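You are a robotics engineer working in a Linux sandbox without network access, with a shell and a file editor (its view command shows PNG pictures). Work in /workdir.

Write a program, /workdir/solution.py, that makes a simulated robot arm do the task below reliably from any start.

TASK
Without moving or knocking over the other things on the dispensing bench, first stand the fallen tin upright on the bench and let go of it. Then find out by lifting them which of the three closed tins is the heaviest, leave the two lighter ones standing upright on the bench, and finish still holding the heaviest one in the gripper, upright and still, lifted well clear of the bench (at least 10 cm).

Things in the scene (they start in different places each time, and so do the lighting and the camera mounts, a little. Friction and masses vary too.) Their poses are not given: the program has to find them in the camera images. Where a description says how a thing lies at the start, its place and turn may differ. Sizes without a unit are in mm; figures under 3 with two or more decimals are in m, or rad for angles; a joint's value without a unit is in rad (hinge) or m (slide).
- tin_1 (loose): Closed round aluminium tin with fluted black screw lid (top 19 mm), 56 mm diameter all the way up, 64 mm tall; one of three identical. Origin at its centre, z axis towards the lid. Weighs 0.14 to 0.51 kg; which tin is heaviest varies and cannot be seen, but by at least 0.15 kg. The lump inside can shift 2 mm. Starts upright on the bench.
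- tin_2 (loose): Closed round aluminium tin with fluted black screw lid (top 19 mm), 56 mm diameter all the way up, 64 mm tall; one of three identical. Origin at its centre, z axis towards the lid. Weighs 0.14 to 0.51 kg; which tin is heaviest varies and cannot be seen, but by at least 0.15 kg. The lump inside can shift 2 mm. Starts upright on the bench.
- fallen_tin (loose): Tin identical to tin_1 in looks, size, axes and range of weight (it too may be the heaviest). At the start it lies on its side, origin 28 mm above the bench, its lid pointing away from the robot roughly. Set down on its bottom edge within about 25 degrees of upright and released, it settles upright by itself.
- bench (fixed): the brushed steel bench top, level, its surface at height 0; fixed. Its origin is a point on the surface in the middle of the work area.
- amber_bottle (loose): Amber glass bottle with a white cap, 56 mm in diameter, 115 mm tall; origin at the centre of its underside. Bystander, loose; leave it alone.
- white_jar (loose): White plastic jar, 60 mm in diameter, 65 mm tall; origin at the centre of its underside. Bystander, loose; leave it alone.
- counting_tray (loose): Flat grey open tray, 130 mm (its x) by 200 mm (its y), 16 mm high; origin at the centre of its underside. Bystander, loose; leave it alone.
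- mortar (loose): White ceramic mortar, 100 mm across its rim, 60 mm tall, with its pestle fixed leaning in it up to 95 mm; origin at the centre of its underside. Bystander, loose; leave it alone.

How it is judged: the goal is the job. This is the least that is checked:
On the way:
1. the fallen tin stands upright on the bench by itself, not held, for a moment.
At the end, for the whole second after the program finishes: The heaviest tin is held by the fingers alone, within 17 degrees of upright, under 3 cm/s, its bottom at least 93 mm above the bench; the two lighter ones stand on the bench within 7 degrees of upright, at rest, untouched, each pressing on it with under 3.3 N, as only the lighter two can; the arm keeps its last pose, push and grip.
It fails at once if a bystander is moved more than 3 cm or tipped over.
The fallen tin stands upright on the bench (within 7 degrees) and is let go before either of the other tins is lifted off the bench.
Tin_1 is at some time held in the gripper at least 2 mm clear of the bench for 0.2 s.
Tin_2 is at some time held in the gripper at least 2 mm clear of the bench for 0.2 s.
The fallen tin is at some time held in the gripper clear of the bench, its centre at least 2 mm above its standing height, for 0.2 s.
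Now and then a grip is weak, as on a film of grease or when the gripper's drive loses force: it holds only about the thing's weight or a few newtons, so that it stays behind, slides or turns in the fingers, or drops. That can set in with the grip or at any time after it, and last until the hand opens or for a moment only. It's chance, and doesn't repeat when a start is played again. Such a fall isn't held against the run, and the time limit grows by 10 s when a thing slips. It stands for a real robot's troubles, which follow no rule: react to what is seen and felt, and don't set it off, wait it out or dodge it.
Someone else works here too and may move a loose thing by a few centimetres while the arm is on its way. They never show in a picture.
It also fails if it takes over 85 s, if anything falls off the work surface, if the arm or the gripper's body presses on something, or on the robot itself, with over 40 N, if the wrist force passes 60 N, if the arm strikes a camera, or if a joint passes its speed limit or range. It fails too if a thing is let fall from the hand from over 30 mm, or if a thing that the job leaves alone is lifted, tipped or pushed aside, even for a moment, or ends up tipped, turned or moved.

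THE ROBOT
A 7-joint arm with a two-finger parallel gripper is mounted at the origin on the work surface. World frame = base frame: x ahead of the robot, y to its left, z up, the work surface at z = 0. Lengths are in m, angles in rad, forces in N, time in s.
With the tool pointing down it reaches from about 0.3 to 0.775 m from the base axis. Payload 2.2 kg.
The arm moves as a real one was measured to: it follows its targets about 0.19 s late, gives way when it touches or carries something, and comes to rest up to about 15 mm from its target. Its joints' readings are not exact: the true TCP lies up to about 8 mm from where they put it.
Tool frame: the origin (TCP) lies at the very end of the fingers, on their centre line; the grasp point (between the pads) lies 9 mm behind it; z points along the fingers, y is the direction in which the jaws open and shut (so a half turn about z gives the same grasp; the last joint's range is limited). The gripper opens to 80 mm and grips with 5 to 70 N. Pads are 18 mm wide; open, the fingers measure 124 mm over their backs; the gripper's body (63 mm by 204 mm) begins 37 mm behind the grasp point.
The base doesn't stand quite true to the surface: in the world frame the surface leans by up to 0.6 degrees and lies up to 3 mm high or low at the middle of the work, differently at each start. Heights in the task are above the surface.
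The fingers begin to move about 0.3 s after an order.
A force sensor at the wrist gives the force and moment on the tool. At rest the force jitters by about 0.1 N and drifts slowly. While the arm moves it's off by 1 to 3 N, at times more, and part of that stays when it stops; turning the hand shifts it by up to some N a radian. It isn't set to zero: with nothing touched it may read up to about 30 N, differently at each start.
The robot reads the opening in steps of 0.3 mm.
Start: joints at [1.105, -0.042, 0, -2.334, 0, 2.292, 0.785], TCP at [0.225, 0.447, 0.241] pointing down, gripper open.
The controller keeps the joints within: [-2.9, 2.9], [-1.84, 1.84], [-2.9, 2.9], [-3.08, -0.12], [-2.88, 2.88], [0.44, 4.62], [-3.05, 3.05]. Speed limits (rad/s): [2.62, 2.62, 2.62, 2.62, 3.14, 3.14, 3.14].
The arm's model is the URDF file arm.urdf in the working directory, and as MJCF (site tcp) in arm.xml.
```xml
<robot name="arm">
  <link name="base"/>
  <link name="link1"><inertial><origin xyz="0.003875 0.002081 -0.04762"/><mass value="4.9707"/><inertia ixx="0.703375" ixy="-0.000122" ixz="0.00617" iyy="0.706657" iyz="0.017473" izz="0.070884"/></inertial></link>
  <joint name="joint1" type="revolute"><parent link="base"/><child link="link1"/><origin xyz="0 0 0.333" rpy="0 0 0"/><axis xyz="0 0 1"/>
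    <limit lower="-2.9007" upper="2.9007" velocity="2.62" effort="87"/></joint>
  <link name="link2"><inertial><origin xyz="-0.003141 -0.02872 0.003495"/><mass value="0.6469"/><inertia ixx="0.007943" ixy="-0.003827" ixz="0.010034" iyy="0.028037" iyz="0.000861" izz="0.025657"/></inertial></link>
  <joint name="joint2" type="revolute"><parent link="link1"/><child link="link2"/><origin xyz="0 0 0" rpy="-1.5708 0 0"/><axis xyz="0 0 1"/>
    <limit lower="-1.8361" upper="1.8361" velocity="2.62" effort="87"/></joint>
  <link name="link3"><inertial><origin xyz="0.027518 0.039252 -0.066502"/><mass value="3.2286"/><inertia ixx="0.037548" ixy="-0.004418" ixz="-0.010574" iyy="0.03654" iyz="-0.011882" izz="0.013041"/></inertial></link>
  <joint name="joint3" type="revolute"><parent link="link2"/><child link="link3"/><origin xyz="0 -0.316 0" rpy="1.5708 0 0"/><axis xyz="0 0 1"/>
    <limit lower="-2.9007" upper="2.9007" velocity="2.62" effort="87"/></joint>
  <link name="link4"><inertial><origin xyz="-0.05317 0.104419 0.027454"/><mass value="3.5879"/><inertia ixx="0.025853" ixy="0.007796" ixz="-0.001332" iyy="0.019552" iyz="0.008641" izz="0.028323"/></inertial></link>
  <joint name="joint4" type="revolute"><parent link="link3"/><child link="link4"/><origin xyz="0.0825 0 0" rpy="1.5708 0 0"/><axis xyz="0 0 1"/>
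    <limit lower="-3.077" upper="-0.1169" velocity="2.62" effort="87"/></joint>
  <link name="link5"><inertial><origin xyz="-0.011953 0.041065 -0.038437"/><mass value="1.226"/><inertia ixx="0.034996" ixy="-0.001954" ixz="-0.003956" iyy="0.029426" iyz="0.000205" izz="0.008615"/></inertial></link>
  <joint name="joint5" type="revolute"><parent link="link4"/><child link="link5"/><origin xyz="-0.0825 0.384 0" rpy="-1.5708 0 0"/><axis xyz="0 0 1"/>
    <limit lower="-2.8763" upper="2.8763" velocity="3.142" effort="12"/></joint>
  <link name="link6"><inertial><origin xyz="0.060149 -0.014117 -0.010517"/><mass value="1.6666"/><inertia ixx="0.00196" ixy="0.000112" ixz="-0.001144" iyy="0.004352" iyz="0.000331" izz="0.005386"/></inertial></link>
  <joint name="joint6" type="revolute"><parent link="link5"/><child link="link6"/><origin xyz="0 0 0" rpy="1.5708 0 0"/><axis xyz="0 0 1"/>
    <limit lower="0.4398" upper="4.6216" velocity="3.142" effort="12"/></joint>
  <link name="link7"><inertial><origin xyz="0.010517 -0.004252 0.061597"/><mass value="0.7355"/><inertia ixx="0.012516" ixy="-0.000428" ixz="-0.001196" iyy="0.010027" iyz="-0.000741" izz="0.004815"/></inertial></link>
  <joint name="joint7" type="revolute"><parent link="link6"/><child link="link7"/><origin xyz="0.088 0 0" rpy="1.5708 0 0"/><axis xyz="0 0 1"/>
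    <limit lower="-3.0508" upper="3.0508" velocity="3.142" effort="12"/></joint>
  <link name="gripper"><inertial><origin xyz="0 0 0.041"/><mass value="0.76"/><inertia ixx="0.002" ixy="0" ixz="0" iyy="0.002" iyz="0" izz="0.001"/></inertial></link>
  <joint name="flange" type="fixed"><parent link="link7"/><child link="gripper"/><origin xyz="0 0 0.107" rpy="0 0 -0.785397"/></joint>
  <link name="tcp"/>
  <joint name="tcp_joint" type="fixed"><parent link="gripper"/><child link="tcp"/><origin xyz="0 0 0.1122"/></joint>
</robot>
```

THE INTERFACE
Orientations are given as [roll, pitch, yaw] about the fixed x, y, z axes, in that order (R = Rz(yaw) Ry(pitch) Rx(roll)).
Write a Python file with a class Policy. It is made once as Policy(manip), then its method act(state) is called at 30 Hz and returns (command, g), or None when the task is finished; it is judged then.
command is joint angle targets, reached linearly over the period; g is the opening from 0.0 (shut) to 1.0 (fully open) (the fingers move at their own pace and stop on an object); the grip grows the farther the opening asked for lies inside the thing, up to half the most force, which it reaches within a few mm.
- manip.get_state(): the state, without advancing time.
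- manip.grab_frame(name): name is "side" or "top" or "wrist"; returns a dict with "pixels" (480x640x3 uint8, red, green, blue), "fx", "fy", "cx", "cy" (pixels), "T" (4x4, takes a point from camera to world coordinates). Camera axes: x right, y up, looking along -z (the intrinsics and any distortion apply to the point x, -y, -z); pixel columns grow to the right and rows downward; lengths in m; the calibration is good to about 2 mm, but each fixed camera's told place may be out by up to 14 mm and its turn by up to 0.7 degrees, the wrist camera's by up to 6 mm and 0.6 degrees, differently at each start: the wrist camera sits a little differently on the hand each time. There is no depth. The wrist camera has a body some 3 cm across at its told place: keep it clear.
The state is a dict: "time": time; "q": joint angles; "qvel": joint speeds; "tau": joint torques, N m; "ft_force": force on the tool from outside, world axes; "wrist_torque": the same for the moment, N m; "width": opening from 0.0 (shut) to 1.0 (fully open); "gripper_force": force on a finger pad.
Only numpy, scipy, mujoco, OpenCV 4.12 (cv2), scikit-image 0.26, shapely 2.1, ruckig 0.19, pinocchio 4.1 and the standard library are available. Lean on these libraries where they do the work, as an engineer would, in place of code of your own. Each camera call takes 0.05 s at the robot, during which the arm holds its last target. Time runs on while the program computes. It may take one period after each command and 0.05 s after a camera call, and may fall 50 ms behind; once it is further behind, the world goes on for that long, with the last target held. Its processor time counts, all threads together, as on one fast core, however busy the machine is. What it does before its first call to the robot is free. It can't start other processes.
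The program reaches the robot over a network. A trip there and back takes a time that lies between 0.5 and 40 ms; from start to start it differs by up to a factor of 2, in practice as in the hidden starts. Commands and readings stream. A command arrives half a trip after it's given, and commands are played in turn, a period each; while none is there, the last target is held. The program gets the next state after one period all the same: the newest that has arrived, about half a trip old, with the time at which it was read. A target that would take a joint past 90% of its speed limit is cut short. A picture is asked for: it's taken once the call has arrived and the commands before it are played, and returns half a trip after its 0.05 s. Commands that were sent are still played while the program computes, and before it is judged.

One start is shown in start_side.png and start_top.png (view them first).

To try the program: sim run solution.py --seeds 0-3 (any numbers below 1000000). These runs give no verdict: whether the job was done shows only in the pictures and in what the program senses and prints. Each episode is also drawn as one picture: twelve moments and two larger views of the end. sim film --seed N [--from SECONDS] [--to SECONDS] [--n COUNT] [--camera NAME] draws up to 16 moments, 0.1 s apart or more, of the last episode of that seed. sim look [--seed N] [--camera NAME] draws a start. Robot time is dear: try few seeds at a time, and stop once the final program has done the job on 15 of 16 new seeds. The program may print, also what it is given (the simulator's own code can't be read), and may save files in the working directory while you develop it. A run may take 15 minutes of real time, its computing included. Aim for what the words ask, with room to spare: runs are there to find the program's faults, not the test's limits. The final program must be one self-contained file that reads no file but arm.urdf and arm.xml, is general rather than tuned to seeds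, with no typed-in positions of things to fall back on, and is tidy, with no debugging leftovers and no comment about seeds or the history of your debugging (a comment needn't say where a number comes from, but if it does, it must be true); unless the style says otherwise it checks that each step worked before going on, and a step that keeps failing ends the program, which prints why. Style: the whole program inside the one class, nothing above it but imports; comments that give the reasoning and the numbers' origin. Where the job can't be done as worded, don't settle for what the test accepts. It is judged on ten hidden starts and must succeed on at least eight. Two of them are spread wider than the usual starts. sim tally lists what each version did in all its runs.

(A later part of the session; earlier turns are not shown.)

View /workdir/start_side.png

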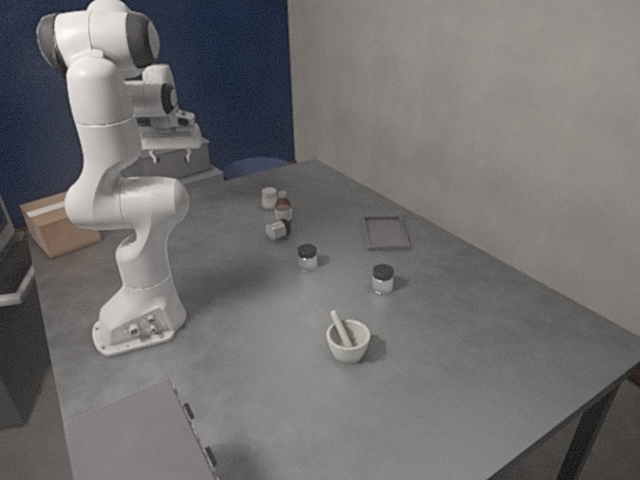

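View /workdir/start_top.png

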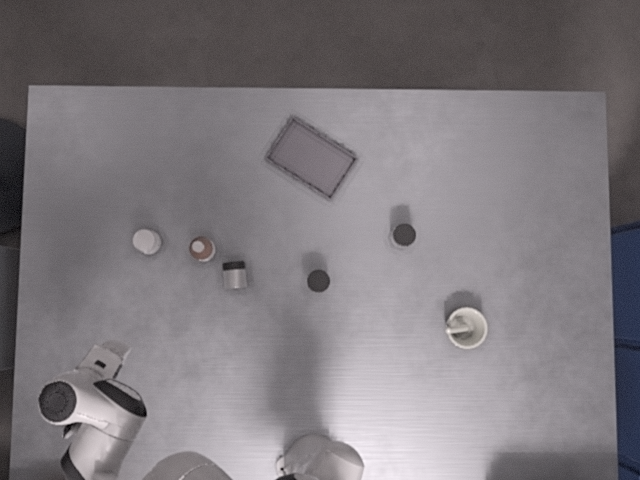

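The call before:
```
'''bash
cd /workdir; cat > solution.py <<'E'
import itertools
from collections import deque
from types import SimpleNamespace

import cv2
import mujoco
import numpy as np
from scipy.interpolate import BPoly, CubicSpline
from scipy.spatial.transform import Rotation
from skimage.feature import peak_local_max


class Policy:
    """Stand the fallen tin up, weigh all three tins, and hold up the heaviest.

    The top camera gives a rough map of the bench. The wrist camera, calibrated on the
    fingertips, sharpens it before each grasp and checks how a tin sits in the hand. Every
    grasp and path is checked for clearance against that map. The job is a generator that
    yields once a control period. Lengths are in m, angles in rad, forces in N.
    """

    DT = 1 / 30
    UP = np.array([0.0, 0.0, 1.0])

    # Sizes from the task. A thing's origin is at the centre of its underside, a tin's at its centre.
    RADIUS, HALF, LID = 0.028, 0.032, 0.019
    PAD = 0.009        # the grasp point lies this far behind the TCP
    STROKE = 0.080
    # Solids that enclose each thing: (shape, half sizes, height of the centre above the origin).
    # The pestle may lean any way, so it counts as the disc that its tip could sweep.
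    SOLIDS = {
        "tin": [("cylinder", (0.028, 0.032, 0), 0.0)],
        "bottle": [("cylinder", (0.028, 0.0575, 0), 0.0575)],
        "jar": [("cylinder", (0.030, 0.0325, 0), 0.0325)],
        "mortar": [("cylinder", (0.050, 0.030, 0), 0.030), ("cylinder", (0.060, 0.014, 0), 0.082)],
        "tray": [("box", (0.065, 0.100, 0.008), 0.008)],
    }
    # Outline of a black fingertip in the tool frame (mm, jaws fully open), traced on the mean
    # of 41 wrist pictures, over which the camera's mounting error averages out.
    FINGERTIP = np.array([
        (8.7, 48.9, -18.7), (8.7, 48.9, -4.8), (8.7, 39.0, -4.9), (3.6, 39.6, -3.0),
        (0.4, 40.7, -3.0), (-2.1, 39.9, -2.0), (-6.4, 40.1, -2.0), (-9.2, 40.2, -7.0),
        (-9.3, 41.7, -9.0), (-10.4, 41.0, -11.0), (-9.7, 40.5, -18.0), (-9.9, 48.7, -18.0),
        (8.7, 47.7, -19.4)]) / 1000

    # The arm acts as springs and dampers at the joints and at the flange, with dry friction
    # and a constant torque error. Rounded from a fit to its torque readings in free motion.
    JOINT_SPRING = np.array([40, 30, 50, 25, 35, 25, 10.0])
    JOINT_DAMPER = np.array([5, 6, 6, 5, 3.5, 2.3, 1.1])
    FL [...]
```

```text
1 [ 2.9 -2.4  1.9] 0.03 1.69 [np.int64(0), np.int64(0), np.int64(1)] 0.97 0.79 0.67 0.63 0.71 0.86 0.71
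2 [ 2.9 -2.4  1.9] 0.02 1.64 [np.int64(0), np.int64(0), np.int64(1)] 0.97 0.89 0.58 0.68 0.90 0.51 0.76
3 [ 2.9 -2.4  1.9] 0.02 1.66 [np.int64(0), np.int64(0), np.int64(0)] 0.86 0.85 0.80 0.71 0.85 0.51 0.74
4 [ 2.9 -2.4  1.9] 0.02 1.55 [np.int64(0), np.int64(0), np.int64(1)] 0.93 0.78 0.85 0.31 0.86 0.53 0.82
5 [ 2.9 -2.4  1.9] 0.02 1.80 [np.int64(0), np.int64(0), np.int64(0)] 0.90 0.84 0.57 0.76 0.45 0.82 0.88
6 [ 2.9 -2.4  1.9] 0.02 1.89 [np.int64(0), np.int64(0), np.int64(1)] 0.85 0.82 0.74 0.55 0.94 0.81 0.86
7 [ 2.9 -2.4  1.9] 0.02 1.75 [np.int64(0), np.int64(0), np.int64(0)] 0.97 0.73 0.60 0.67 0.37 0.78 0.66
8 [ 2.9 -2.4  1.9] 0.03 1.83 [np.int64(0), np.int64(0), np.int64(1)] 0.91 0.83 0.85 0.48 0.83 0.77 0.88
9 [ 2.9 -2.4  1.9] 0.03 1.96 [np.int64(0), np.int64(0), np.int64(0)] 0.98 0.85 0.79 0.07 0.70 0.80 0.86
10 [ 2.9 -2.4  1.9] 0.02 1.79 [np.int64(0), np.int64(0), np.int64(0)] 0.97 0.86 0.79 0.33 0.78 0.56 0.85
11 [ 2.9 -2.4  1.9] 0.03 1.87 [np.int64(0), np.int64(0), np.int64(0)] 0.95 0.91 0.81 0.23 0.74 0.88 0.82
12 [ 2.9 -2.4  1.9] 0.02 1.92 [np.int64(0), np.int64(0), np.int64(0)] 0.95 0.94 0.76 0.55 0.81 0.55 0.89
55 [-2.4  0.2  3.2] 0.02 1.90 [np.int64(0), np.int64(0), np.int64(0)] 0.88 0.81 0.81 0.41 0.52 0.57 0.86
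56 [ 0.1 -2.9  2.3] 0.03 1.81 [np.int64(0), np.int64(0), np.int64(0)] 0.96 0.88 0.82 0.32 0.81 0.55 0.80
57 [ 2.5 -1.7  0.9] 0.03 1.88 [np.int64(0), np.int64(0), np.int64(1)] 0.92 0.83 0.74 0.71 0.76 0.81 0.88
58 [-1.5  5.2  3.1] 0.02 1.88 [np.int64(0), np.int64(0), np.int64(1)] 0.93 0.91 0.75 0.65 0.62 0.71 0.90
59 [2.6 1.  3. ] 0.02 1.78 [np.int64(0), np.int64(0), np.int64(1)] 0.93 0.74 0.70 0.66 0.71 0.90 0.91
60 [-3.8  1.1  3. ] 0.02 1.68 [np.int64(0), np.int64(0), np.int64(0)] 0.94 0.86 0.77 0.65 0.82 0.87 0.67
61 [ 2.8 -1.   4. ] 0.03 1.88 [np.int64(0), np.int64(0), np.int64(1)] 0.96 0.75 0.75 0.54 0.93 0.91 0.77
62 [ 1.5  3.  -0.3] 0.02 1.84 [np.int64(0), np.int64(0), np.int64(1)] 0.96 0.80 0.80 0.63 0.60 0.76 0.85
63 [-0.5 -0.5  1.8] 0.03 1.78 [np.int64(0), np.int64(0), np.int64(0)] 0.96 0.95 0.80 0.10 0.86 0.91 0.77
64 [-1.9 -0.2  0.8] 0.03 1.71 [np.int64(0), np.int64(0), np.int64(1)] 0.90 0.87 0.77 0.77 0.93 0.50 0.87
65 [ 2.5 -0.9 -2.1] 0.03 1.92 [np.int64(0), np.int64(0), np.int64(1)] 0.95 0.92 0.67 0.69 0.81 0.55 0.78
66 [ 0.7 -0.6  4.6] 0.02 1.78 [np.int64(0), np.int64(0), np.int64(1)] 0.83 0.77 0.69 0.70 0.52 0.68 0.87
67 [-4.1  4.1 -2.7] 0.02 1.84 [np.int64(0), np.int64(0), np.int64(0)] 0.86 0.84 0.83 0.05 0.86 0.58 0.77
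68 [2.7 3.4 0.4] 0.02 1.92 [np.int64(0), np.int64(0), np.int64(1)] 0.82 0.81 0.66 0.45 0.67 0.76 0.89
69 [4.1 1.  1.7] 0.02 1.93 [np.int64(0), np.int64(0), np.int64(0)] 0.93 0.93 0.69 0.19 0.87 0.87 0.73
70 [ 0.2 -3.5 -2.6] 0.03 1.72 [np.int64(0), np.int64(0), np.int64(0)] 0.92 0.87 0.75 0.63 0.83 0.68 0.85
71 [-1.9  2.6 -3.1] 0.03 1.89 [np.int64(0), np.int64(0), np.int64(0)] 0.86 0.80 0.78 0.09 0.52 0.64 0.83
72 [ 3.1 -0.9  2.8] 0.03 1.84 [np.int64(0), np.int64(0), np.int64(0)] 0.85 0.84 0.82 0.50 0.41 0.52 0.76
73 [ 3.8 -0.4 -2.5] 0.03 1.74 [np.int64(0), np.int64(0), np.int64(0)] 0.93 0.93 0.84 0.31 0.60 0.67 0.91
74 [-3.2 -4.   0.1] 0.02 1.84 [np.int64(0), np.int64(0), np.int64(0)] 0.96 0.78 0.72 0.13 0.79 0.70 0.89
75 [-0.9  0.5  2.2] 0.02 1.84 [np.int64(0), np.int64(0), np.int64(0)] 0.82 0.77 0.74 0.32 0.90 0.48 0.65
76 [-5.2 -0.3 -1.8] 0.02 1.73 [np.int64(0), np.int64(0), np.int64(0)] 0.97 0.86 0.84 0.13 0.80 0.83 0.86
77 [3.6 2.5 0.6] 0.02 1.77 [np.int64(0), np.int64(0), np.int64(1)] 0.89 0.83 0.80 0.74 0.61 0.72 0.85
78 [ 4.1 -1.5 -4.1] 0.02 1.69 [np.int64(0), np.int64(0), np.int64(0)] 0.96 0.82 0.72 0.20 0.82 0.68 0.65
79 [ 0.1 -2.4 -3.3] 0.02 1.84 [np.int64(0), np.int64(0), np.int64(0)] 0.90 0.81 0.74 0.19 0.87 0.82 0.89
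80 [ 2.2  1.5 -4. ] 0.02 1.85 [np.int64(0), np.int64(0), np.int64(1)] 0.87 0.75 0.75 0.83 0.79 0.50 0.68
81 [ 2.6 -1.2  1.5] 0.03 1.89 [np.int64(0), np.int64(0), np.int64(1)] 0.89 0.87 0.66 0.60 0.48 0.58 0.88
82 [-2.3 -2.8 -0.6] 0.03 1.85 [np.int64(0), np.int64(0), np.int64(0)] 0.93 0.88 0.77 0.31 0.63 0.58 0.92
83 [ 1.5  3.8 -4.7] 0.02 1.88 [np.int64(0), np.int64(0), np.int64(0)] 0.93 0.86 0.78 0.32 0.82 0.49 0.74
84 [-3.7  0.1  3.6] 0.03 1.83 [np.int64(0), np.int64(0), np.int64(1)] 0.95 0.79 0.84 0.76 0.86 0.85 0.79
85 [ 0.9  2.3 -0. ] 0.03 1.89 [np.int64(0), np.int64(0), np.int64(1)] 0.84 0.84 0.85 0.67 0.80 0.53 0.84
86 [-4.   0.2  0.1] 0.03 1.90 [np.int64(0), np.int64(0), np.int64(1)] 0.86 0.83 0.73 0.69 0.86 0.84 0.73
87 [-0.2  3.7  3.7] 0.03 1.79 [np.int64(0), np.int64(0), np.int64(0)] 0.92 0.77 0.65 0.71 0.44 0.49 0.87
88 [ 3.3  0.3 -1.8] 0.02 1.69 [np.int64(0), np.int64(0), np.int64(0)] 0.85 0.84 0.73 0.26 0.79 0.83 0.63
89 [-3.4  0.1 -0.5] 0.02 1.72 [np.int64(0), np.int64(0), np.int64(1)] 0.86 0.81 0.75 0.72 0.79 0.79 0.71
90 [-1.8  1.  -4.6] 0.02 1.87 [np.int64(0), np.int64(0), np.int64(0)] 0.97 0.82 0.80 0.17 0.48 0.55 0.80
91 [-4.6  3.4 -2.8] 0.03 1.91 [np.int64(0), np.int64(0), np.int64(0)] 0.89 0.76 0.75 0.40 0.39 0.53 0.72
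92 [-2.7 -2.3  0. ] 0.03 1.92 [np.int64(0), np.int64(0), np.int64(1)] 0.84 0.84 0.79 0.58 0.83 0.52 0.88
93 [-0.3 -2.9  0.2] 0.02 1.89 [np.int64(0), np.int64(0), np.int64(0)] 0.98 0.92 0.77 0.69 0.53 0.55 0.82
94 [-0.7  1.6 -5.3] 0.02 1.85 [np.int64(0), np.int64(0), np.int64(1)] 0.96 0.93 0.70 0.77 0.88 0.80 0.85
```

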